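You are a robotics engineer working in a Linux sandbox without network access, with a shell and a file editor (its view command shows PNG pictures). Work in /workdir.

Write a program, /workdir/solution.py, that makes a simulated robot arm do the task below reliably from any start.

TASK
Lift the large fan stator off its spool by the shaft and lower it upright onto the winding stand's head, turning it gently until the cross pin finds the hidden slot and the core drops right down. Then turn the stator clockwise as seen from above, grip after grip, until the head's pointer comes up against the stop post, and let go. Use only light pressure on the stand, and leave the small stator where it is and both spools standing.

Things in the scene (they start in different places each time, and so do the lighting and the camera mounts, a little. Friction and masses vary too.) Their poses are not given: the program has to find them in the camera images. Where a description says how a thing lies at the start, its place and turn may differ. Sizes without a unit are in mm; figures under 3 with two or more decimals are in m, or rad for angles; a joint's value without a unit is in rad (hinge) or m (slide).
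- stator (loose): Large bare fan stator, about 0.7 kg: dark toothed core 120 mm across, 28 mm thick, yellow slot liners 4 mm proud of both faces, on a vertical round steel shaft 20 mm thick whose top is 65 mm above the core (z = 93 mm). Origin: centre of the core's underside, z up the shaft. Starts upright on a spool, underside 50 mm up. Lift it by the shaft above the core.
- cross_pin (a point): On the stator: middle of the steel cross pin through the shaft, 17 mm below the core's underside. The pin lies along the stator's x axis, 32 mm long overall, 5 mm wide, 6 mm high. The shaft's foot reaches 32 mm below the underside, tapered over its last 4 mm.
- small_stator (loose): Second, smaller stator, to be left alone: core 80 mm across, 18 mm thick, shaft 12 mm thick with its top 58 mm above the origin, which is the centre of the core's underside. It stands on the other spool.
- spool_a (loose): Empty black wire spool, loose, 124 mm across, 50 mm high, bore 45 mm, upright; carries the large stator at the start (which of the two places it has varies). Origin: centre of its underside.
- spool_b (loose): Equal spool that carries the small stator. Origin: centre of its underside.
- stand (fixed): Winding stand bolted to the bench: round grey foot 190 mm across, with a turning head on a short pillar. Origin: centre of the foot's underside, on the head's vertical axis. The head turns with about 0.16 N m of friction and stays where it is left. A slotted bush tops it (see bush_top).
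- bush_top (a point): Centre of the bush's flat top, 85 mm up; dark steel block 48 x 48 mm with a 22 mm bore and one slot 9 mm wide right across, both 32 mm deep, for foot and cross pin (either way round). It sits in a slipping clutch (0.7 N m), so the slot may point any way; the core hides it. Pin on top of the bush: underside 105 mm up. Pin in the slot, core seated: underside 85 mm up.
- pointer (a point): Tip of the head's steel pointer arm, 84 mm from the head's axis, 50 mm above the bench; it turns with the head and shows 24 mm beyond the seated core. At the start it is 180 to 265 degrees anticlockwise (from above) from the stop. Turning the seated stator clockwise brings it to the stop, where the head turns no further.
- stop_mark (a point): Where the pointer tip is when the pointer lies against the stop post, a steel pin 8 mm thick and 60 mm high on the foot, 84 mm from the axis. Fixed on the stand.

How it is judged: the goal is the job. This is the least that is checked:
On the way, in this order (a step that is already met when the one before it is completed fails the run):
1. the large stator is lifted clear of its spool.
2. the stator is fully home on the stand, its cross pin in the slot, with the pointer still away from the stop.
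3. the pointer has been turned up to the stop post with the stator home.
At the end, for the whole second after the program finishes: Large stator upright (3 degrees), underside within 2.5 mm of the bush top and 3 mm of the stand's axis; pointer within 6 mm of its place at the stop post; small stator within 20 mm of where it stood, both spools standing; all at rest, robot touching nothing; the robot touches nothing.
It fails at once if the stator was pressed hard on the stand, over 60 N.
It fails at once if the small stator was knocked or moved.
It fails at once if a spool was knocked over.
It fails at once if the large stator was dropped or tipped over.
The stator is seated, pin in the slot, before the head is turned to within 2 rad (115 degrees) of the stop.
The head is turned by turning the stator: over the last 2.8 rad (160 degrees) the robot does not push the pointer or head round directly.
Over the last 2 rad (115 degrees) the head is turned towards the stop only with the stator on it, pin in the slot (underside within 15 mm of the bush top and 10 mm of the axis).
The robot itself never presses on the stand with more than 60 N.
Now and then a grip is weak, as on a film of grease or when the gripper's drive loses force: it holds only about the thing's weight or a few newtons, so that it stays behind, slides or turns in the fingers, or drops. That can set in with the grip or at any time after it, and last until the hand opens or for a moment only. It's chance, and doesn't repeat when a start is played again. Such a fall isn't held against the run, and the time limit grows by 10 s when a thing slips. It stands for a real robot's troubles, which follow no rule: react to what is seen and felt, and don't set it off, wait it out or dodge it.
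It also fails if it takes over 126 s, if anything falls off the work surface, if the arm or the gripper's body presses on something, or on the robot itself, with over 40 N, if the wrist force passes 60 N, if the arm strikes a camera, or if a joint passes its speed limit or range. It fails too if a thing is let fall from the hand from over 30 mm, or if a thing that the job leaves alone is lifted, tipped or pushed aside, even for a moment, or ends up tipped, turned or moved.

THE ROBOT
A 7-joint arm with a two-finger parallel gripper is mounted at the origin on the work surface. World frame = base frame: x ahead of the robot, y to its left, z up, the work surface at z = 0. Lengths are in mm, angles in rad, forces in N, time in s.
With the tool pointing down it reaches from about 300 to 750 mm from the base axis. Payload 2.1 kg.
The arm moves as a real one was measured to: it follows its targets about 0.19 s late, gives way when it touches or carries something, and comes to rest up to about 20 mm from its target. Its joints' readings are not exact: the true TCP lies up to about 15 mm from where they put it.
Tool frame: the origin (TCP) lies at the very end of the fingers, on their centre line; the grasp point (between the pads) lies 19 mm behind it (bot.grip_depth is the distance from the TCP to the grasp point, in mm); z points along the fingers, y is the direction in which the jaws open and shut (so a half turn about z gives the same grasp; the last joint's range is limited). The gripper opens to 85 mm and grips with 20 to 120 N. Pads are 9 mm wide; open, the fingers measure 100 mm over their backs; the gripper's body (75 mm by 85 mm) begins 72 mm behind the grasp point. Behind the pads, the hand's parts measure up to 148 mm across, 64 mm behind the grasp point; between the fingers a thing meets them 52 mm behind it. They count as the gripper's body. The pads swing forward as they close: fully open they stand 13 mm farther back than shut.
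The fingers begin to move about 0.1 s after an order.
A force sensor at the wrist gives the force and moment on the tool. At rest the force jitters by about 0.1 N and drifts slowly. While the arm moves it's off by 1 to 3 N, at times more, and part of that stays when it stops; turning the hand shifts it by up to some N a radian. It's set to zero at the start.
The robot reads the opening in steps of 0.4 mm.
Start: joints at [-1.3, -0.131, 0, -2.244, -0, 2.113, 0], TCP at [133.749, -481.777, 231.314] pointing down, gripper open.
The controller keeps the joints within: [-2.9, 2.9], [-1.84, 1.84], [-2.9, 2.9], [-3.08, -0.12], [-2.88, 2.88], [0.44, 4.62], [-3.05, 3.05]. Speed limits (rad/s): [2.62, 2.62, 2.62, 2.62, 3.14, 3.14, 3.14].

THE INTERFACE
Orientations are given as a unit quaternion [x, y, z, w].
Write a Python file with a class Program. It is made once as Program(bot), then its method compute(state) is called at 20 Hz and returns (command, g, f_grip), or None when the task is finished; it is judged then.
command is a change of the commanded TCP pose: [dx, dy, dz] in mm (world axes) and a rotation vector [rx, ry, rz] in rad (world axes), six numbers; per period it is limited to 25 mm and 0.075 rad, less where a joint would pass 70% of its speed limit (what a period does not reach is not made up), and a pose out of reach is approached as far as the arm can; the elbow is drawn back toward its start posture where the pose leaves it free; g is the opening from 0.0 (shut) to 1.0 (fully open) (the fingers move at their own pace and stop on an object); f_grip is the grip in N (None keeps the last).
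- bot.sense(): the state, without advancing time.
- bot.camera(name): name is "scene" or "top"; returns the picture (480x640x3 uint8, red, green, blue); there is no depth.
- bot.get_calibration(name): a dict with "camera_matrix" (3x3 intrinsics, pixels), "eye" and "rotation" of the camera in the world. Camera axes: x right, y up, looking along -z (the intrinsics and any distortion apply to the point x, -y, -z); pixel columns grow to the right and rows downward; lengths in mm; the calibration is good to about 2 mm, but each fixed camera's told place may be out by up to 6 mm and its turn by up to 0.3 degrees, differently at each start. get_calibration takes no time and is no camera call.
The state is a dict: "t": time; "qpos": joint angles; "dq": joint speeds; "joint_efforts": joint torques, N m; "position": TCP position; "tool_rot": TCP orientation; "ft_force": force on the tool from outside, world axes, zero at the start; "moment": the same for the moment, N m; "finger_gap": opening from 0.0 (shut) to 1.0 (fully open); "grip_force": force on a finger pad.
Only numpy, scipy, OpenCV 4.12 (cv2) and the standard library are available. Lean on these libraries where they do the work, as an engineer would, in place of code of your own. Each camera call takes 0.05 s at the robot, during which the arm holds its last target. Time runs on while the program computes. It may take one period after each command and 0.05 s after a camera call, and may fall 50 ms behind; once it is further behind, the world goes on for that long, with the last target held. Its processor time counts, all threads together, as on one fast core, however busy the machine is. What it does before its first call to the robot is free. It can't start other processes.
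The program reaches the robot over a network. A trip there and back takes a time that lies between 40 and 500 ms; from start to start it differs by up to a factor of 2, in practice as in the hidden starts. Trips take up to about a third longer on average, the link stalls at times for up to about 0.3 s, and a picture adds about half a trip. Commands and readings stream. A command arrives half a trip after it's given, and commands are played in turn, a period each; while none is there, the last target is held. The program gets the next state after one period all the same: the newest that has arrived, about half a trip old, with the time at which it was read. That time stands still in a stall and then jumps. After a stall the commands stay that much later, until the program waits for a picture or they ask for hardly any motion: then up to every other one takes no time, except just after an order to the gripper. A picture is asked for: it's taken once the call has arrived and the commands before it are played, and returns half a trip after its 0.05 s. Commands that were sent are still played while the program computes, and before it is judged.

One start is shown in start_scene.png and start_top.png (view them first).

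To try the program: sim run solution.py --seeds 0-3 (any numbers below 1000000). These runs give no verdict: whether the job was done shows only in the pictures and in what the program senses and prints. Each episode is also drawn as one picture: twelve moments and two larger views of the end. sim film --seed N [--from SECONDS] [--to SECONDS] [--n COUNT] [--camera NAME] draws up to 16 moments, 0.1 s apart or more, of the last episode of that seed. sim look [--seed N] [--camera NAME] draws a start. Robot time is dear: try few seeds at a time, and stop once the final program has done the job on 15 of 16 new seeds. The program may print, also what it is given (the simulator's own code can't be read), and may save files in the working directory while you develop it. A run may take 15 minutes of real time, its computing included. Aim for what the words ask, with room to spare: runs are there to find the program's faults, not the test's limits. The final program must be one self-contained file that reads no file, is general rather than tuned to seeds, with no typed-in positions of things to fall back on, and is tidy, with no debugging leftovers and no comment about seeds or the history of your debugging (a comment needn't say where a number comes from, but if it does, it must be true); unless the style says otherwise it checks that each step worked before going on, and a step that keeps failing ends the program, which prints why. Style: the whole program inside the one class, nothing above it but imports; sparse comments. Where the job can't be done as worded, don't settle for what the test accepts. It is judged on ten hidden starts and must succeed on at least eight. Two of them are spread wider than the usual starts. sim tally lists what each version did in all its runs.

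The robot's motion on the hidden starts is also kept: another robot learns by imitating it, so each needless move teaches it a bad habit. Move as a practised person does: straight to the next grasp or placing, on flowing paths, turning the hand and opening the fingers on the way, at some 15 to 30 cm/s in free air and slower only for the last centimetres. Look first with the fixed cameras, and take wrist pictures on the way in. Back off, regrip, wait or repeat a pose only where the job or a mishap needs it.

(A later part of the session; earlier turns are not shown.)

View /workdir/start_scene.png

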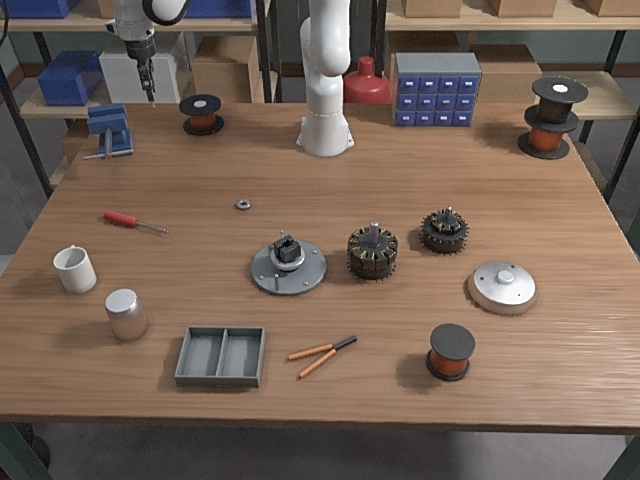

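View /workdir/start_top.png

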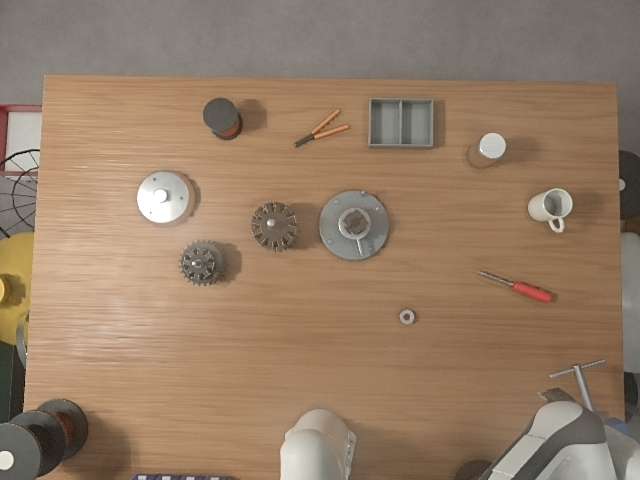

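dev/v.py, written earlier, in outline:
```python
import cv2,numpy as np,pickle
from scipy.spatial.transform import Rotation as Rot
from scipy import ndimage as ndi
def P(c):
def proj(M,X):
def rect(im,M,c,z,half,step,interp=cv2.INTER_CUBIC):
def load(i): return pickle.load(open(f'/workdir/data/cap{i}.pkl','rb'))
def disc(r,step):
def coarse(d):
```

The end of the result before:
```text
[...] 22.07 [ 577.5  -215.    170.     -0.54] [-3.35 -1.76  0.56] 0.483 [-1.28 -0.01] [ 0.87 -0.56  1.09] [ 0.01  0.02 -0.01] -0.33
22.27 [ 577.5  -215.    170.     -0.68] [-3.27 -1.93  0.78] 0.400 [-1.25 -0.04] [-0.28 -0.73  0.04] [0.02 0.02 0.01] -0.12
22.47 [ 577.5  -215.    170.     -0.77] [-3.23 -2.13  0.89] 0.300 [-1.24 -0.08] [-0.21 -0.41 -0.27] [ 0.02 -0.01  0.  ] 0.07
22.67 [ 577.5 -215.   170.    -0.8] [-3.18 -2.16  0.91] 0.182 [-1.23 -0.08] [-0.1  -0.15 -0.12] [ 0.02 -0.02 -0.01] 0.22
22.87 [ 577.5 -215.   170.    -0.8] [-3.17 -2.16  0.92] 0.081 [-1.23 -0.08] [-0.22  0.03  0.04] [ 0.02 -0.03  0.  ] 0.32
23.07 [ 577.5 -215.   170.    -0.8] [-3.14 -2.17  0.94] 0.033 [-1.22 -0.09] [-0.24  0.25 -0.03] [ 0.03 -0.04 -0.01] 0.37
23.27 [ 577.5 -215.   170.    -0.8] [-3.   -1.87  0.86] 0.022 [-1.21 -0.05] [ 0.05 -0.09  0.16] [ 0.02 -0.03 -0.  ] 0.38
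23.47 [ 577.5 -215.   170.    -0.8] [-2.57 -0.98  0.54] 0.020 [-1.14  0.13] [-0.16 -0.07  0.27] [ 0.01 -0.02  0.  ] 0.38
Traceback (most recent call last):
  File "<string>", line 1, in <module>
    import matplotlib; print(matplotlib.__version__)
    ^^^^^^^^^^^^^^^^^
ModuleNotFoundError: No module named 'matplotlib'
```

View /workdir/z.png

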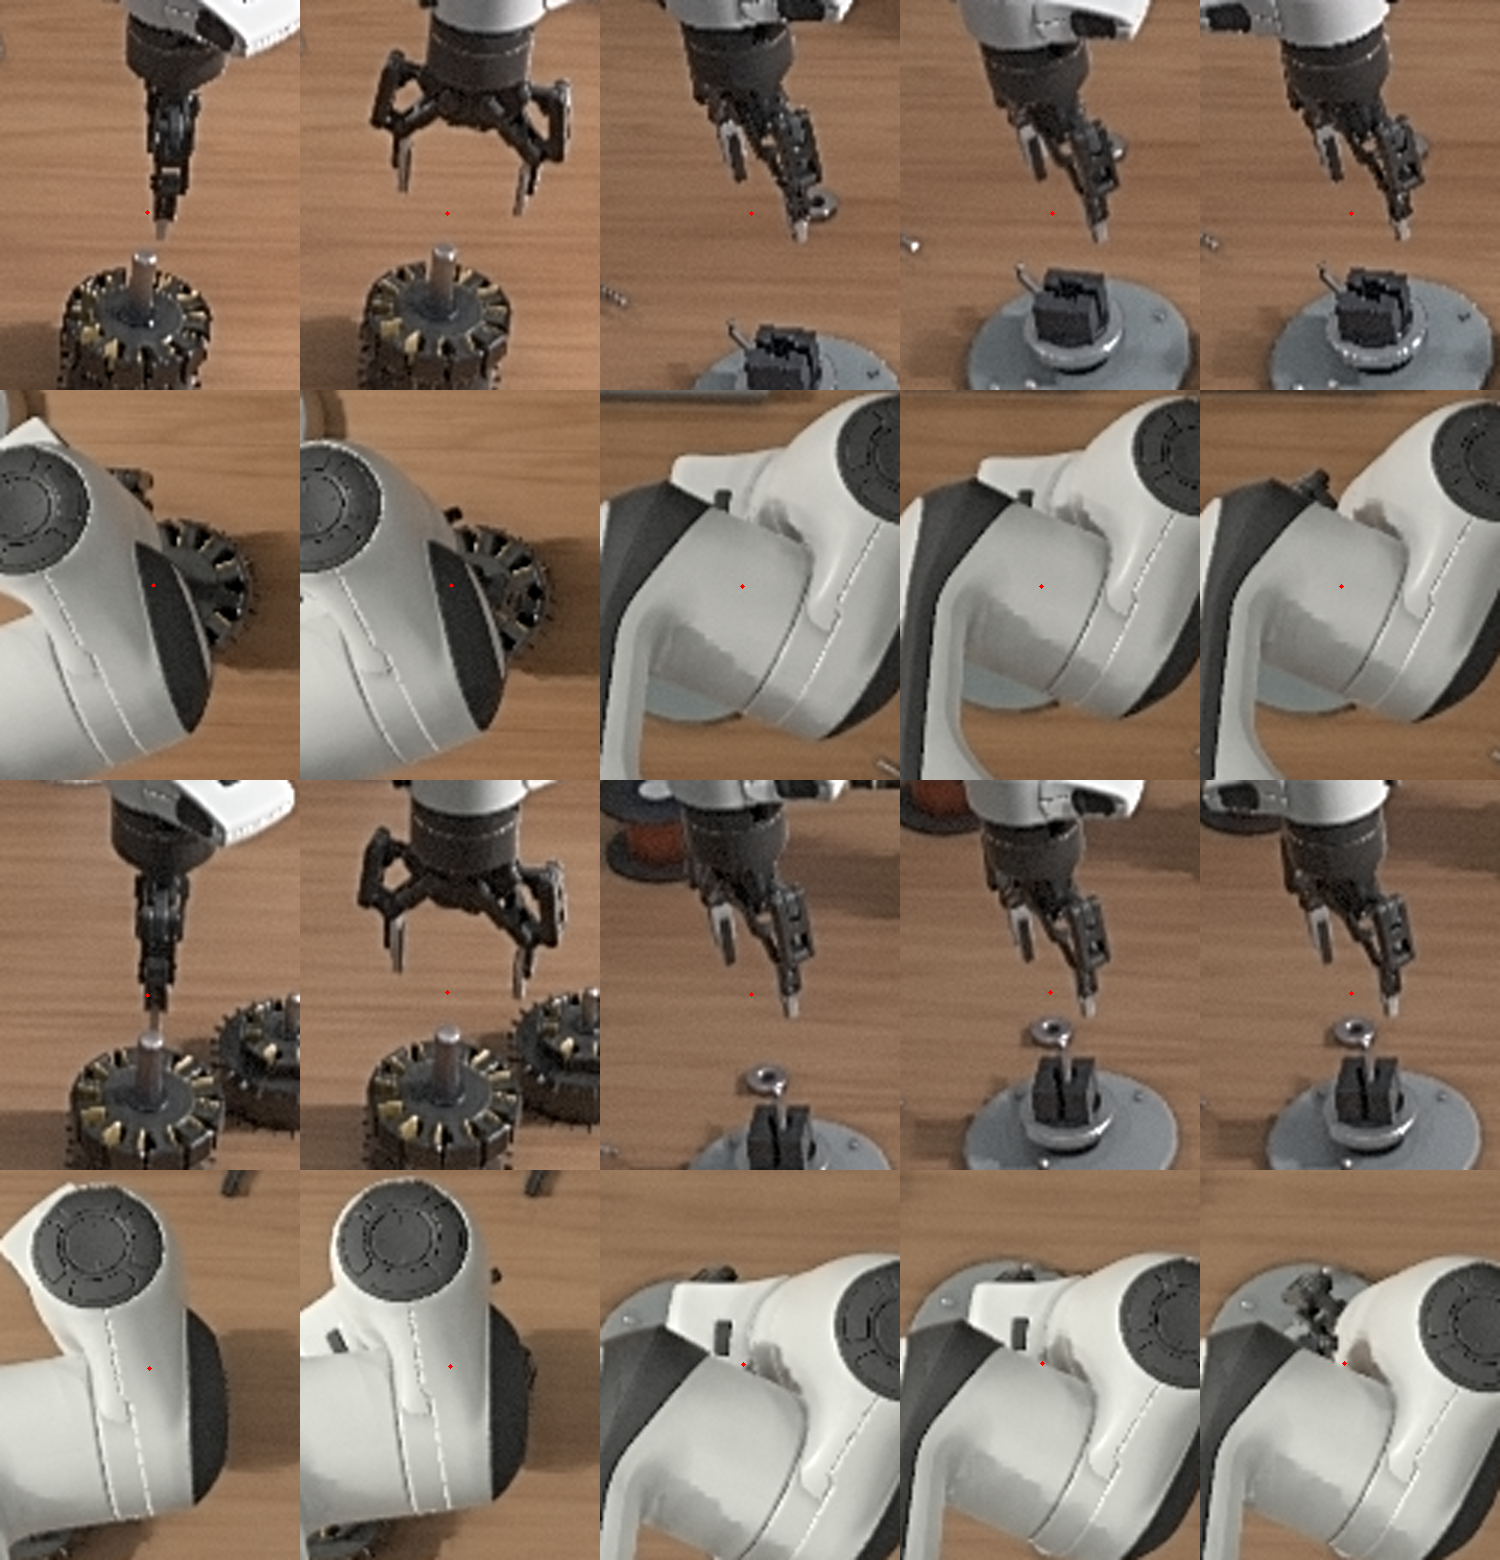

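```bash
cd /workdir/dev; cat >> v.py <<'E'
DH=[(0,333,0),(0,0,-1),(0,316,1),(82.5,0,1),(-82.5,384,-1),(0,0,1),(88,0,1)]
def fk(q):
    T=np.eye(4);out=[]
    for (a,d,s),th in zip(DH,q):
        ca,sa=1-abs(s),s;c,n=np.cos(th),np.sin(th)
        T=T@np.array([[c,-n,0,a],[n*ca,c*ca,-sa,-d*sa],[n*sa,c*sa,ca,d*ca],[0,0,0,1]]);out.append(T)
    return out
E
cat > s2.py <<'E'
from v import *
T=[]
for id in (507,612):
    log,pics=pickle.load(open(f'../data/ex1_{id}.pkl','rb'))
    for st,c in log[::60]:
        F=fk(st['qpos'])[-1];print(F[:3,:3].T@(st['position']-F[:3,3]),(Rot.from_matrix(F[:3,:3]).inv()*Rot.from_quat(st['tool_rot'])).as_rotvec(),st['qpos'])
    r=[]
    for d in pics[1:4]:
        st=d['st'];R=Rot.from_quat(st['tool_rot']).as_matrix();M=P(d['scene_cal'])
        u=proj(M,st['position']+[0,0,100])
        im=cv2.getRectSubPix(d['scene'],(80,110),tuple(np.round(u)+.5));r.append(cv2.resize(im,None,fx=6,fy=6,interpolation=cv2.INTER_CUBIC))
    T.append(np.hstack(r))
cv2.imwrite('../z.png',(255*(np.vstack(T)[...,::-1]/255.)**.7).astype(np.uint8))
E
python3 s2.py
```

View /workdir/z.png

```text
[  0.    -0.   298.43] [ 0.  0. -0.] [-1.3  -0.13  0.   -2.24 -0.    2.11  0.  ]
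[  0.    -0.   298.43] [ 0.  0. -0.] [-0.21 -0.36  0.36 -2.53  0.15  2.19 -0.91]
[  0.    -0.   298.43] [0. 0. 0.] [ 0.21  0.06  0.18 -2.14 -0.01  2.2  -1.16]
[  0.     0.   298.43] [-0.  0.  0.] [ 0.31  0.07  0.08 -2.14 -0.01  2.2  -1.75]
[  0.     0.   298.43] [-0.  0.  0.] [ 0.02  0.06 -0.22 -2.06  0.    2.12 -2.64]
[  0.     0.   298.43] [-0.  0.  0.] [-0.27  0.28 -0.1  -1.88  0.04  2.13 -2.68]
[ -0.    -0.   298.43] [ 0. -0.  0.] [-0.17  0.28 -0.2  -1.88  0.06  2.13  0.07]
[  0.    -0.   298.43] [ 0.  0. -0.] [-1.3  -0.13 -0.   -2.24  0.    2.11  0.  ]
[  0.    -0.   298.43] [0. 0. 0.] [-0.43 -0.11  0.33 -2.29  0.05  2.18 -1.04]
[  0.     0.   298.43] [-0.  0.  0.] [-0.03  0.26  0.16 -1.88 -0.06  2.14 -1.39]
[  0.     0.   298.43] [-0.  0.  0.] [ 0.06  0.26  0.08 -1.88 -0.03  2.14 -1.9 ]
[  0.     0.   298.43] [-0.  0. -0.] [-0.15 -0.03 -0.11 -2.18 -0.01  2.14 -2.73]
[  0.     0.   298.43] [-0.  0.  0.] [-0.34 -0.05 -0.08 -2.31 -0.01  2.23 -2.73]
[ -0.    -0.   298.43] [ 0. -0.  0.] [-0.43 -0.05  0.01 -2.31 -0.01  2.24  0.04]
```

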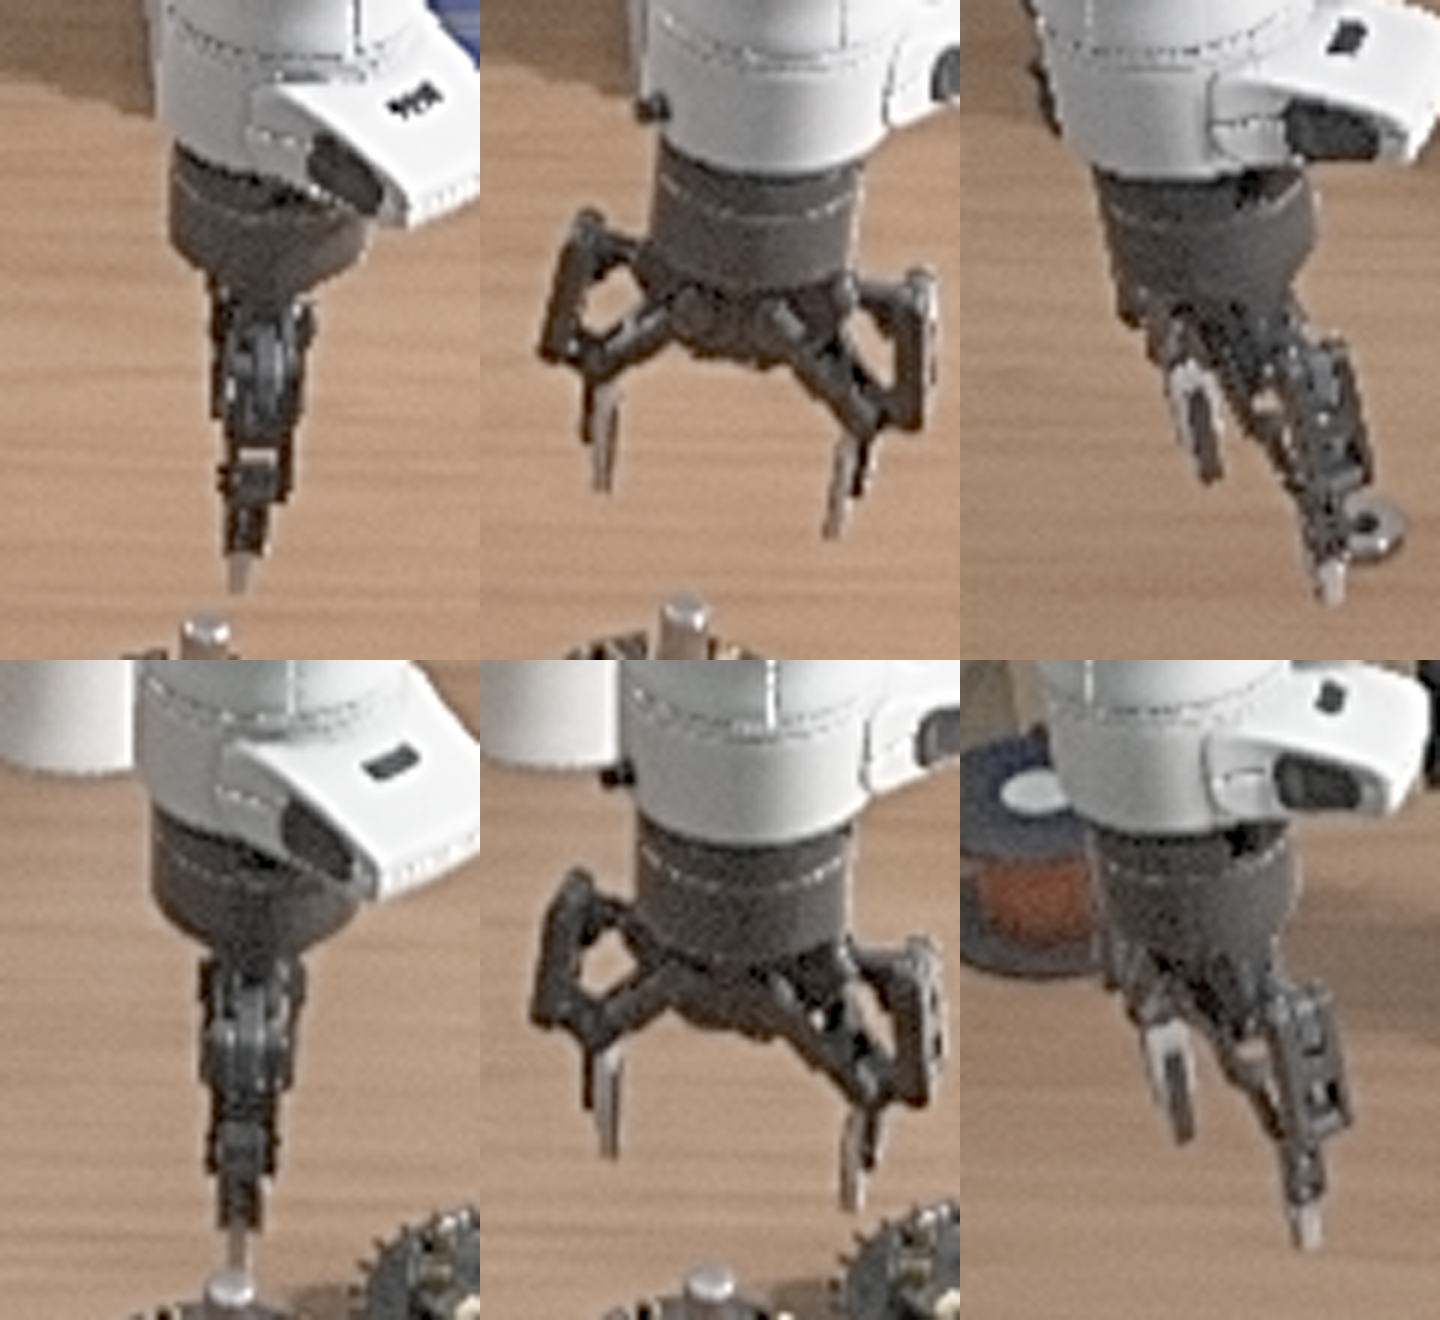

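```bash
cd /workdir/dev; cat > hand.py <<'E'
from v import *
# bars: y0,z0,y1,z1,half thickness,half width
BARS=np.array([[0,-135,0,-105,14,20],[30,-125,30,-110,12,18],[30.6,-108,62,-111,6,8],[64,-111,68,-68,6,14],[13,-102,62,-68,6,19.5],[68,-64,52,-58,6,13.5],[52,-56,52,-36,4,7.5]],float)
COL=np.array([37.5,-135.])
def parts(B,C):
    a=np.linspace(0,2*np.pi,24,endpoint=False)
    out=[np.array([[C[0]*np.cos(t),C[0]*np.sin(t),z] for t in a for z in(-200,C[1])])]
    for y0,z0,y1,z1,t,w in B:
        for s in(1,-1):
            out.append(np.array([[x,s*(y+t*np.cos(b)),z+t*np.sin(b)] for x in(-w,w) for y,z in((y0,z0),(y1,z1)) for b in a[::3]]))
    return out
U=4
def prep(d,bg):
    st=d['st'];R=Rot.from_quat(st['tool_rot']).as_matrix();M=P(d['scene_cal']);p=st['position']
    o=np.round(proj(M,p+[0,0,85])).astype(int)-[55,60]
    up=lambda im:cv2.resize(im[o[1]:o[1]+120,o[0]:o[0]+110].astype(np.float32),None,fx=U,fy=U,interpolation=cv2.INTER_CUBIC)
    I,B=up(d['scene']),up(bg)
    e=np.clip((.5*(B[...,0]+60)-I[...,0])/np.maximum(.3*(B[...,0]-60),10),-1,1)*(B[...,0]>110)
    return dict(M=M,R=R,p=p,o=o,I=I,e=e.astype(np.float32))
def mask(k,Pt,sh=(0,0)):
    m=np.zeros(k['e'].shape,np.uint8)
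    for X in Pt:
        uv=(proj(k['M'],X@k['R'].T+k['p'])-k['o']+.5)*U-.5+sh
        cv2.fillConvexPoly(m,cv2.convexHull(np.round(uv*16).astype(np.int32)),255,cv2.LINE_8,4)
    return m.astype(np.float32)/255
def cut(k): return int(((proj(k['M'],k['p']+k['R']@[0,0,-150])-k['o']+.5)*U)[1])
def match(k,Pt):
    m=mask(k,Pt);T=m-cv2.GaussianBlur(m,(0,0),1.5*U);T[:cut(k)]=0
    s=cv2.matchTemplate(k['e'],T[48:-48,48:-48],cv2.TM_CCORR)/np.abs(T).sum()
    i,j=np.unravel_index(s.argmax(),s.shape);return np.array([j-48,i-48]),s.max()
if __name__=='__main__':
    K=[]
    for id in (507,612):
        log,pics=pickle.load(open(f'../data/ex1_{id}.pkl','rb'))
        K+=[prep(d,pics[0]['scene']) for d in pics[1:]]
    B,C=BARS.copy(),COL.copy()
    def cost(B,C):
        Pt=parts(B,C);return sum(-(mask(k,Pt,k['s'])*k['e'])[cut(k):].sum() for k in K)
    for it in range(4):
        for k in K:k['s'],sc=match(k,parts(B,C));print(k['s']/U,round(sc,2),end=' | ')
        print();best=cost(B,C)
        if it==3:break
        for A in(B,C):
          for ix in np.ndindex(A.shape):
            for dl in(1,-1):
              for _ in range(4):
                A[ix]+=dl;c=cost(B,C)
                if c<best-20:best=c
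                else:A[ix]-=dl;break
    print(B,C);np.savez('hand.npz',B=B,C=C)
    T=[]
    for k in K:
        im=np.clip(k['I'],0,255).astype(np.uint8).copy();m=(mask(k,parts(B,C),k['s'])>.5).astype(np.uint8)
        cv2.drawContours(im,cv2.findContours(m,cv2.RETR_LIST,1)[0],-1,(0,255,0),1)
        for s in(1,-1):
            uv=(proj(k['M'],k['R']@[0,s*46,-13]+k['p'])-k['o']+.5)*U-.5+k['s'];cv2.circle(im,tuple(int(x) for x in uv),2,(255,0,0),-1)
        T.append(im[:,60:-60])
    cv2.imwrite('../z.png',np.vstack([np.hstack(T[:5]),np.hstack(T[5:])])[...,::-1])
E
time python3 hand.py
```

View /workdir/z.png

```text
[ 4.75 -4.75] 0.32 | [ 4.25 -2.75] 0.34 | [ 2.75 -7.5 ] 0.28 | [ 3.25 -7.  ] 0.27 | [ 3.   -6.75] 0.28 | [ 3.   -3.25] 0.35 | [ 3.   -2.25] 0.35 | [ 0.   -6.75] 0.24 | [ 4.  -0.5] 0.27 | [ 3.75 -0.5 ] 0.29 | 
[ 3.5  -4.25] 0.43 | [ 3.5  -2.75] 0.43 | [ 5.   -2.25] 0.42 | [ 5.   -2.25] 0.39 | [ 5.   -2.25] 0.41 | [ 2.5 -3.5] 0.47 | [ 2.25 -2.25] 0.43 | [ 2.5  -1.75] 0.33 | [ 1.75 -2.25] 0.43 | [ 2. -2.] 0.43 | 
[ 3.75 -4.25] 0.56 | [ 3.25 -2.5 ] 0.42 | [ 5.25 -2.  ] 0.52 | [ 5.   -1.75] 0.51 | [ 5. -2.] 0.53 | [ 2.25 -3.5 ] 0.57 | [ 1.75 -1.75] 0.38 | [ 2.25 -1.5 ] 0.39 | [ 2.   -1.75] 0.53 | [ 1.75 -2.  ] 0.54 | 
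[ 3.75 -4.25] 0.62 | [ 3.5 -2.5] 0.42 | [ 5.25 -1.75] 0.53 | [ 5.   -1.75] 0.52 | [ 5.25 -1.5 ] 0.54 | [ 2.25 -3.25] 0.63 | [ 1.75 -1.75] 0.42 | [ 2. -2.] 0.4 | [ 1.75 -2.  ] 0.56 | [ 1.75 -2.  ] 0.56 | 
[[   0.  -135.     4.  -102.    14.    18. ]
 [  22.  -120.    22.  -110.     4.    14. ]
 [  30.6 -114.    62.  -112.     6.     8. ]
 [  63.  -110.    68.   -65.     3.    11. ]
 [   7.  -100.    50.   -75.     3.    16.5]
 [  60.   -70.    47.   -64.     4.    11.5]
 [  48.   -56.    52.   -28.     3.     7.5]] [  35.5 -132. ]

real	0m7.197s
user	0m7.415s
sys	0m0.262s
```

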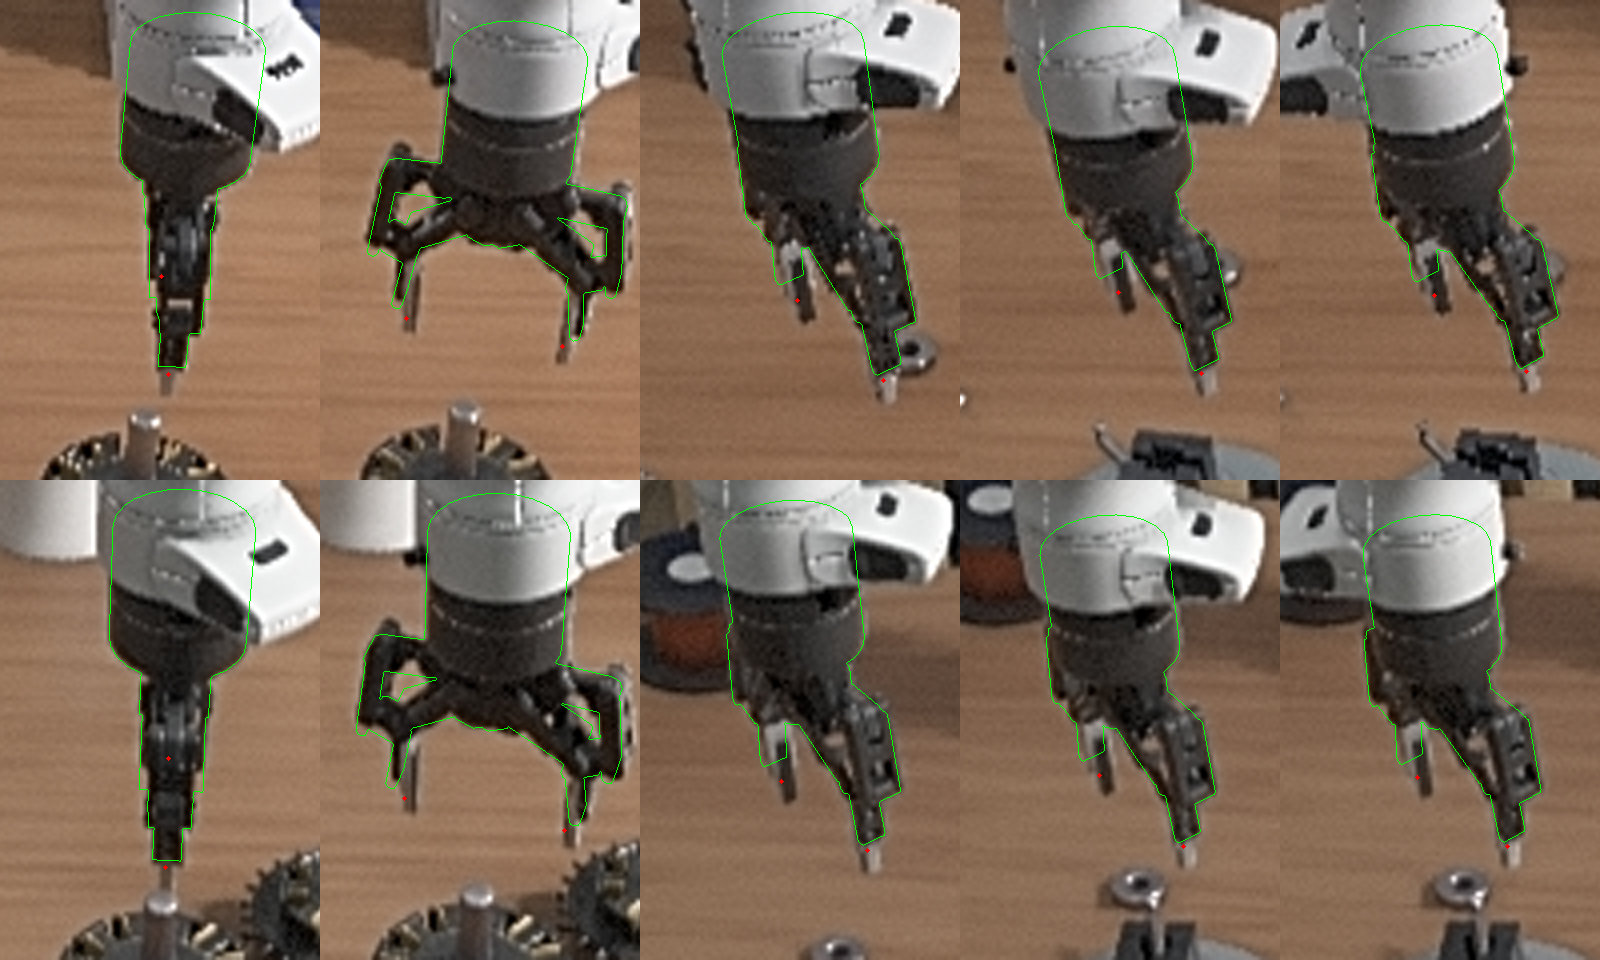

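```bash
cd /workdir/dev; python3 - <<'E'
s=open('hand.py').read()
a=s.index('BARS=');b=s.index('def parts')
s=s[:a]+'''BARS=np.array([[0,-140,10,-118,10,18],[30,-140,30,-126,8,14],[31,-126,62,-129,5,8],[62,-129,68,-82,5,12],[13,-120,50,-94,5,17],[68,-82,50,-76,5,12],[50,-72,51,-42,3,7.5],[45,-60,45,-15,2,3]],float)
COL=np.array([36,-148.])
'''+s[b:]
s=s.replace('[0,0,-150]','[0,0,-165]').replace('for A in(B,C)','for A in(B[:-1],C)').replace('1.5*U','1.2*U')
open('hand.py','w').write(s)
E
python3 hand.py
```

View /workdir/z.png

```text
[3.  1.5] 0.53 | [2.75 4.5 ] 0.34 | [5.5 4. ] 0.31 | [6.  3.5] 0.35 | [5.75 3.5 ] 0.33 | [2.  2.5] 0.58 | [2.75 2.  ] 0.36 | [2.5 3.5] 0.27 | [2. 3.] 0.32 | [2.25 3.  ] 0.31 | 
[3.  1.5] 0.55 | [3.25 1.75] 0.37 | [6. 4.] 0.42 | [6.   3.75] 0.44 | [6.  3.5] 0.44 | [2.  2.5] 0.6 | [2.75 2.75] 0.36 | [2.75 3.5 ] 0.32 | [2.5 3. ] 0.46 | [2.5  3.25] 0.45 | 
[3.   1.75] 0.55 | [3.25 1.75] 0.42 | [6.25 4.25] 0.42 | [6.  3.5] 0.44 | [6.25 3.5 ] 0.44 | [2.   2.75] 0.61 | [2.75 2.5 ] 0.44 | [2.75 3.25] 0.33 | [2.5 3. ] 0.45 | [2.5 3. ] 0.45 | 
[3.   1.75] 0.56 | [3.25 1.5 ] 0.43 | [6.25 4.25] 0.43 | [6.  3.5] 0.44 | [6.25 3.5 ] 0.44 | [2.   2.75] 0.61 | [2.75 2.5 ] 0.46 | [2.75 3.25] 0.34 | [2.5 3. ] 0.45 | [2.5 3. ] 0.46 | 
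[[   0.  -140.     8.  -111.    11.    18. ]
 [  25.  -136.    26.  -126.     6.    11. ]
 [  31.  -124.    65.  -128.     3.     8. ]
 [  60.  -129.    67.   -83.     5.    11. ]
 [   6.  -114.    41.   -91.     5.    16. ]
 [  64.   -86.    45.   -80.     5.    11. ]
 [  49.   -72.    51.   -42.     3.     7.5]
 [  45.   -60.    45.   -15.     2.     3. ]] [  35. -147.]
```

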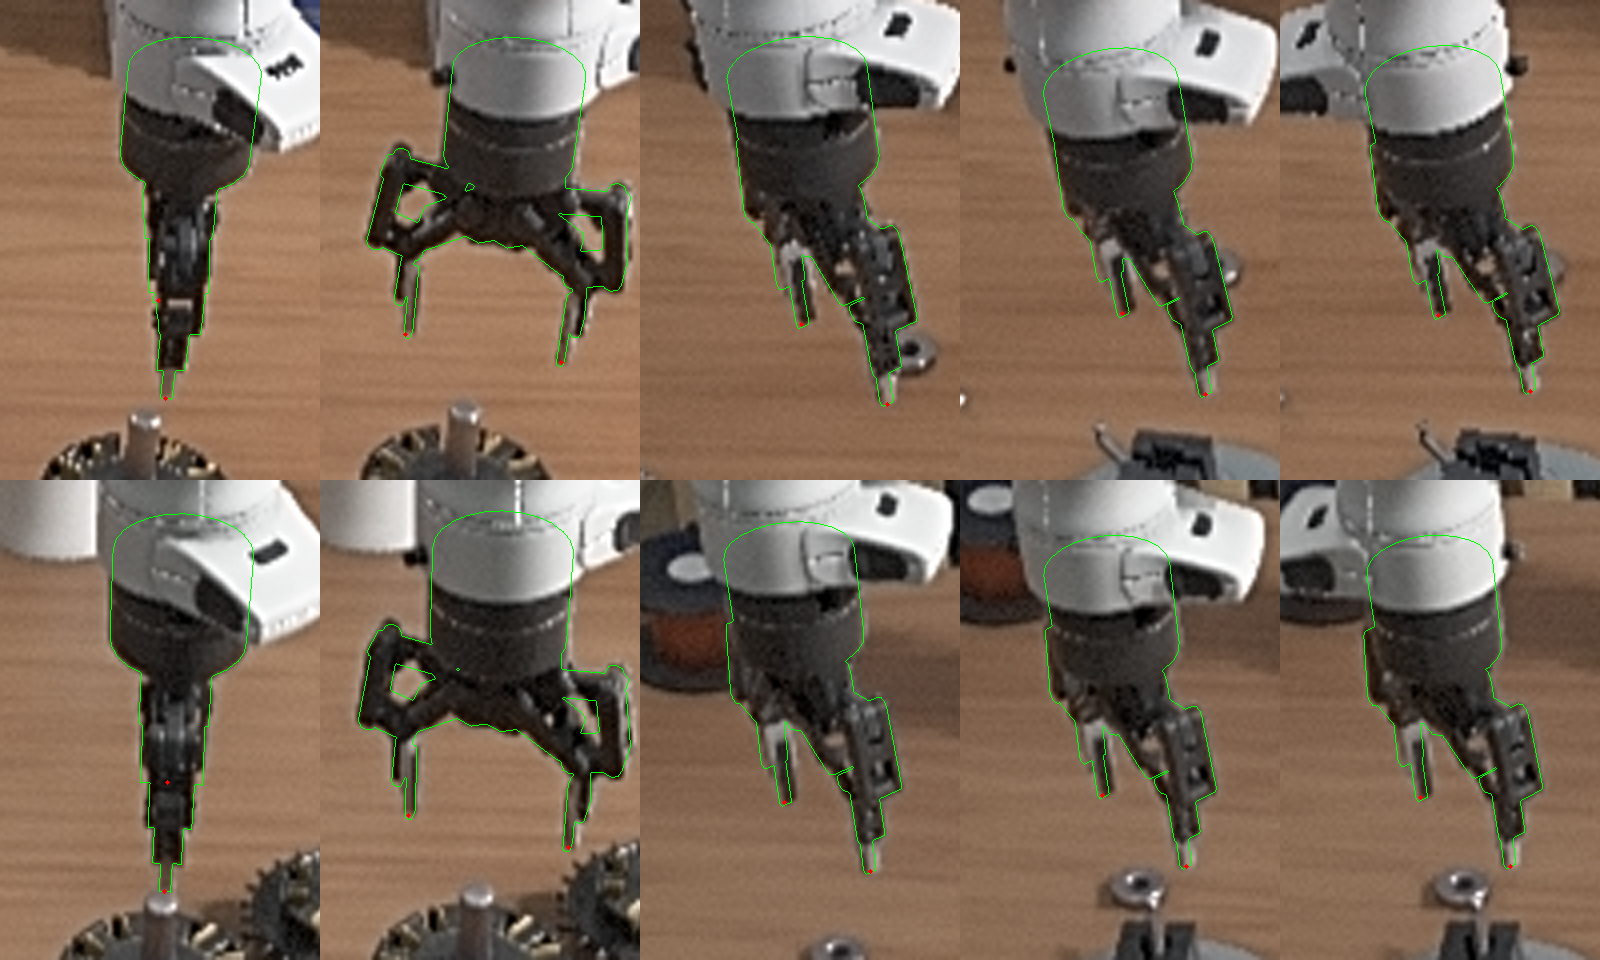

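```bash
cd /workdir/dev; cat > p2.py <<'E'
from v import *
U=4
def ring(c,r,z,n=48):
    a=np.linspace(0,2*np.pi,n,endpoint=False);return np.c_[c[0]+r*np.cos(a),c[1]+r*np.sin(a),0*a+z]
def match(M,ev,parts,reach):
    uv=[proj(M,X) for X in parts];al=np.vstack(uv)
    lo=np.floor(al.min(0)).astype(int)-5;size=np.ceil(al.max(0)).astype(int)+5-lo
    m=np.zeros(size[::-1]*U,np.uint8)
    for p in uv: cv2.fillConvexPoly(m,cv2.convexHull(np.round(((p-lo+.5)*U-.5)*16).astype(np.int32)),1,cv2.LINE_8,4)
    m=m.astype(np.float32);T=m-cv2.GaussianBlur(m,(0,0),1.2*U)
    e=cv2.getRectSubPix(ev,tuple(size+2*reach),tuple(lo+(size-1)/2))
    e=np.clip(cv2.resize(e,None,fx=U,fy=U,interpolation=cv2.INTER_CUBIC),-1,1)
    s=cv2.matchTemplate(e,T,cv2.TM_CCORR)/np.abs(T).sum()
    _,b,_,at=cv2.minMaxLoc(s);return np.array(at)/U-reach,b
def back(M,u,z):
    A=M[:2]-np.outer(u,M[2]);return np.linalg.solve(A[:,:2],-A[:,2]*z-A[:,3])
if __name__=='__main__':
  PO=[]
  for i in range(12):
    d=load(i);st,_=coarse(d);p=find_large(d)[0];o=[];pol=[]
    for n in('top','scene'):
        M=P(d[n+'_cal']);im=d[n].astype(np.float32)
        ch=(im[...,0]-im[...,2])/(im.sum(-1)+20)
        w=np.median(cv2.getRectSubPix(ch,(120,120),tuple(proj(M,[*st,0]))))
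        sh,sc=match(M,(w*.45-ch)/(w*.4),[np.r_[ring(st,95,0),ring(st,95,10)]],12)
        s=back(M,proj(M,[*st,5])+sh,5)
        B=im[...,2];wb=np.median(cv2.getRectSubPix(B.copy(),(100,100),tuple(proj(M,[*p,0]))))
        sh,sc2=match(M,(B-1.4*wb)/(.3*wb),[ring(p,9.5,143)],10)
        a=back(M,proj(M,[*p,143])+sh,143)
        Rr=im[...,0];wr=np.median(cv2.getRectSubPix(Rr.copy(),(100,100),tuple(proj(M,[*p,0]))))
        sh,sc3=match(M,(.68*wr-Rr)/(.2*wr),[np.r_[ring(a,60,50),ring(a,60,78)],np.r_[ring(a,60,0),ring(a,60,50)]],3)
        b=back(M,proj(M,[*a,60])+sh,60)
        print(i,n,'foot',s,round(sc,2),'shaft',a,round(sc2,2),'core-shaft',b-a,round(sc3,2),round(w,2),wb)
        if n=='top':
            L=[np.stack([ring(s,r,z,240) for r in np.arange(40,100,2.)]) for z in(42,60)]
        else: L=[np.stack([ring(s,84,z,240) for z in np.arange(70,10,-2.)])]
        for X in L:
            uv=proj(M,X).astype(np.float32);pol.append(cv2.remap(d[n],uv[...,0],uv[...,1],cv2.INTER_CUBIC))
    PO.append(np.hstack(pol));PO.append(PO[-1][:2]*0)
  cv2.imwrite('../z.png',cv2.resize(np.vstack(PO)[...,::-1],None,fx=2.2,fy=2.2))
  for id in (507,612):
    log,pics=pickle.load(open(f'../data/ex1_{id}.pkl','rb'))
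    for d in pics[1:]:
        M=P(d['top_cal']);F=fk(d['st']['qpos'])[-1];c=F[:3,3]-F[:3,2]*75
        g=d['top'][...,2].astype(np.float32)
        print(id,[ (r,)+match(M,(130-g)/40,[ring(c,r,c[2])],16) for r in(30,31.5)],proj(M,c))
E
python3 p2.py
```

View /workdir/z.png

```text
0 top foot [ 449.14 -248.09] 0.5 shaft [455.   385.59] 0.63 core-shaft [ 1.24 -5.09] 0.29 0.19 107.355896
0 scene foot [ 425.95 -250.28] 0.36 shaft [436.58 387.66] 0.35 core-shaft [-0.93 -0.52] 0.33 0.16 104.5954
1 top foot [ 530.43 -179.93] 0.46 shaft [561.25 280.62] 0.51 core-shaft [-3.99 -0.66] 0.32 0.18 101.47659
1 scene foot [ 538.12 -187.42] 0.43 shaft [575.03 267.92] 0.28 core-shaft [-5.23  4.15] 0.31 0.16 87.71304
2 top foot [ 576.84 -217.09] 0.49 shaft [508.73 209.43] 0.65 core-shaft [ 0.03 -1.96] 0.38 0.19 79.7561
2 scene foot [ 565.9  -211.16] 0.36 shaft [505.5  213.72] 0.29 core-shaft [-1.78 -1.77] 0.36 0.16 89.55313
3 top foot [ 454.09 -203.23] 0.49 shaft [612.49  78.12] 0.65 core-shaft [ 0.07 -3.31] 0.33 0.16 90.996056
3 scene foot [ 450.47 -200.15] 0.37 shaft [615.64  81.5 ] 0.49 core-shaft [ 1.04 -4.75] 0.25 0.15 89.12964
4 top foot [ 541.11 -219.31] 0.46 shaft [445.6  176.24] 0.53 core-shaft [-1.93 -3.33] 0.39 0.17 97.24974
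4 scene foot [ 534.43 -222.05] 0.4 shaft [437.87 178.39] 0.18 core-shaft [ 0.12 -3.25] 0.34 0.15 95.99657
5 top foot [ 499.98 -266.37] 0.46 shaft [538.11 245.  ] 0.51 core-shaft [-2.62 -0.65] 0.38 0.16 91.31089
5 scene foot [ 495.89 -272.41] 0.43 shaft [540.7  238.33] 0.34 core-shaft [-6.48  4.09] 0.35 0.15 94.751724
6 top foot [ 530.14 -224.55] 0.45 shaft [553.7  168.74] 0.55 core-shaft [ 2.   -2.56] 0.36 0.18 84.160645
6 scene foot [ 530.26 -224.35] 0.41 shaft [560.21 169.49] 0.56 core-shaft [ 1.8 -1.9] 0.3 0.16 91.082634
7 top foot [ 535.46 -205.03] 0.51 shaft [535.61  85.02] 0.51 core-shaft [ 0.71 -1.93] 0.35 0.16 101.22293
7 scene foot [ 523.23 -201.24] 0.36 shaft [533.16  92.  ] 0.29 core-shaft [-0.85 -2.4 ] 0.32 0.14 93.91315
8 top foot [ 464.77 -102.55] 0.48 shaft [619.98  15.61] 0.7 core-shaft [ 1.38 -1.93] 0.35 0.17 80.9962
8 scene foot [ 466.49 -101.94] 0.3 shaft [630.77  18.27] 0.53 core-shaft [ 0.09 -2.35] 0.37 0.14 92.46166
9 top foot [ 520.48 -285.33] 0.46 shaft [577.5  87.5] 0.64 core-shaft [-0.72 -1.97] 0.38 0.18 93.28526
9 scene foot [ 508.33 -283.38] 0.38 shaft [570.44  90.27] 0.37 core-shaft [-0.75 -1.82] 0.36 0.15 95.35413
10 top foot [ 511.58 -152.15] 0.44 shaft [649.98  65.07] 0.46 core-shaft [ 0.09 -3.31] 0.32 0.18 80.41554
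10 scene foot [ 510.77 -147.41] 0.37 shaft [653.4   71.78] 0.3 core-shaft [ 0.91 -2.29] 0.34 0.15 90.91077
11 top foot [ 494.73 -139.95] 0.51 shaft [544.38 298.77] 0.73 core-shaft [-2.04 -4.7 ] 0.32 0.19 102.888794
11 scene foot [ 492.21 -144.05] 0.42 shaft [548.69 295.21] 0.42 core-shaft [-2.36 -2.8 ] 0.36 0.17 96.93682
507 [(30, array([-3., -1.]), 0.32114362716674805), (31.5, array([-2., -2.]), 0.3966101408004761)] [187.26 222.56]
507 [(30, array([-3., -1.]), 0.34014439582824707), (31.5, array([-2., -2.]), 0.40695720911026)] [185.93 219.91]
507 [(30, array([-5.25, -5.75]), 0.34391340613365173), (31.5, array([-4.25, -4.75]), 0.3689938187599182)] [471.07 177.05]
507 [(30, array([-4.75, -4.75]), 0.3013867139816284), (31.5, array([-3.5, -4.5]), 0.2855032980442047)] [461.61 179.63]
507 [(30, array([-5.  , -4.75]), 0.298152357339859), (31.5, array([-3.75, -4.5 ]), 0.3044378459453583)] [462.31 180.13]
612 [(30, array([-1.75,  0.75]), 0.36426979303359985), (31.5, array([-0.5,  0. ]), 0.47262048721313477)] [280.03 151.67]
612 [(30, array([-2.  ,  0.75]), 0.3516087234020233), (31.5, array([-0.5 ,  0.25]), 0.44346854090690613)] [280.83 149.37]
612 [(30, array([0.75, 0.5 ]), 0.31335315108299255), (31.5, array([-2.25, -3.25]), 0.37464725971221924)] [474.17 247.66]
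612 [(30, array([-2.75, -3.  ]), 0.3269929885864258), (31.5, array([-1.75, -2.5 ]), 0.4126345217227936)] [460.89 250.42]
612 [(30, array([-2.75, -3.  ]), 0.31520307064056396), (31.5, array([-1.5, -2.5]), 0.38908132910728455)] [460.66 250.7 ]
```

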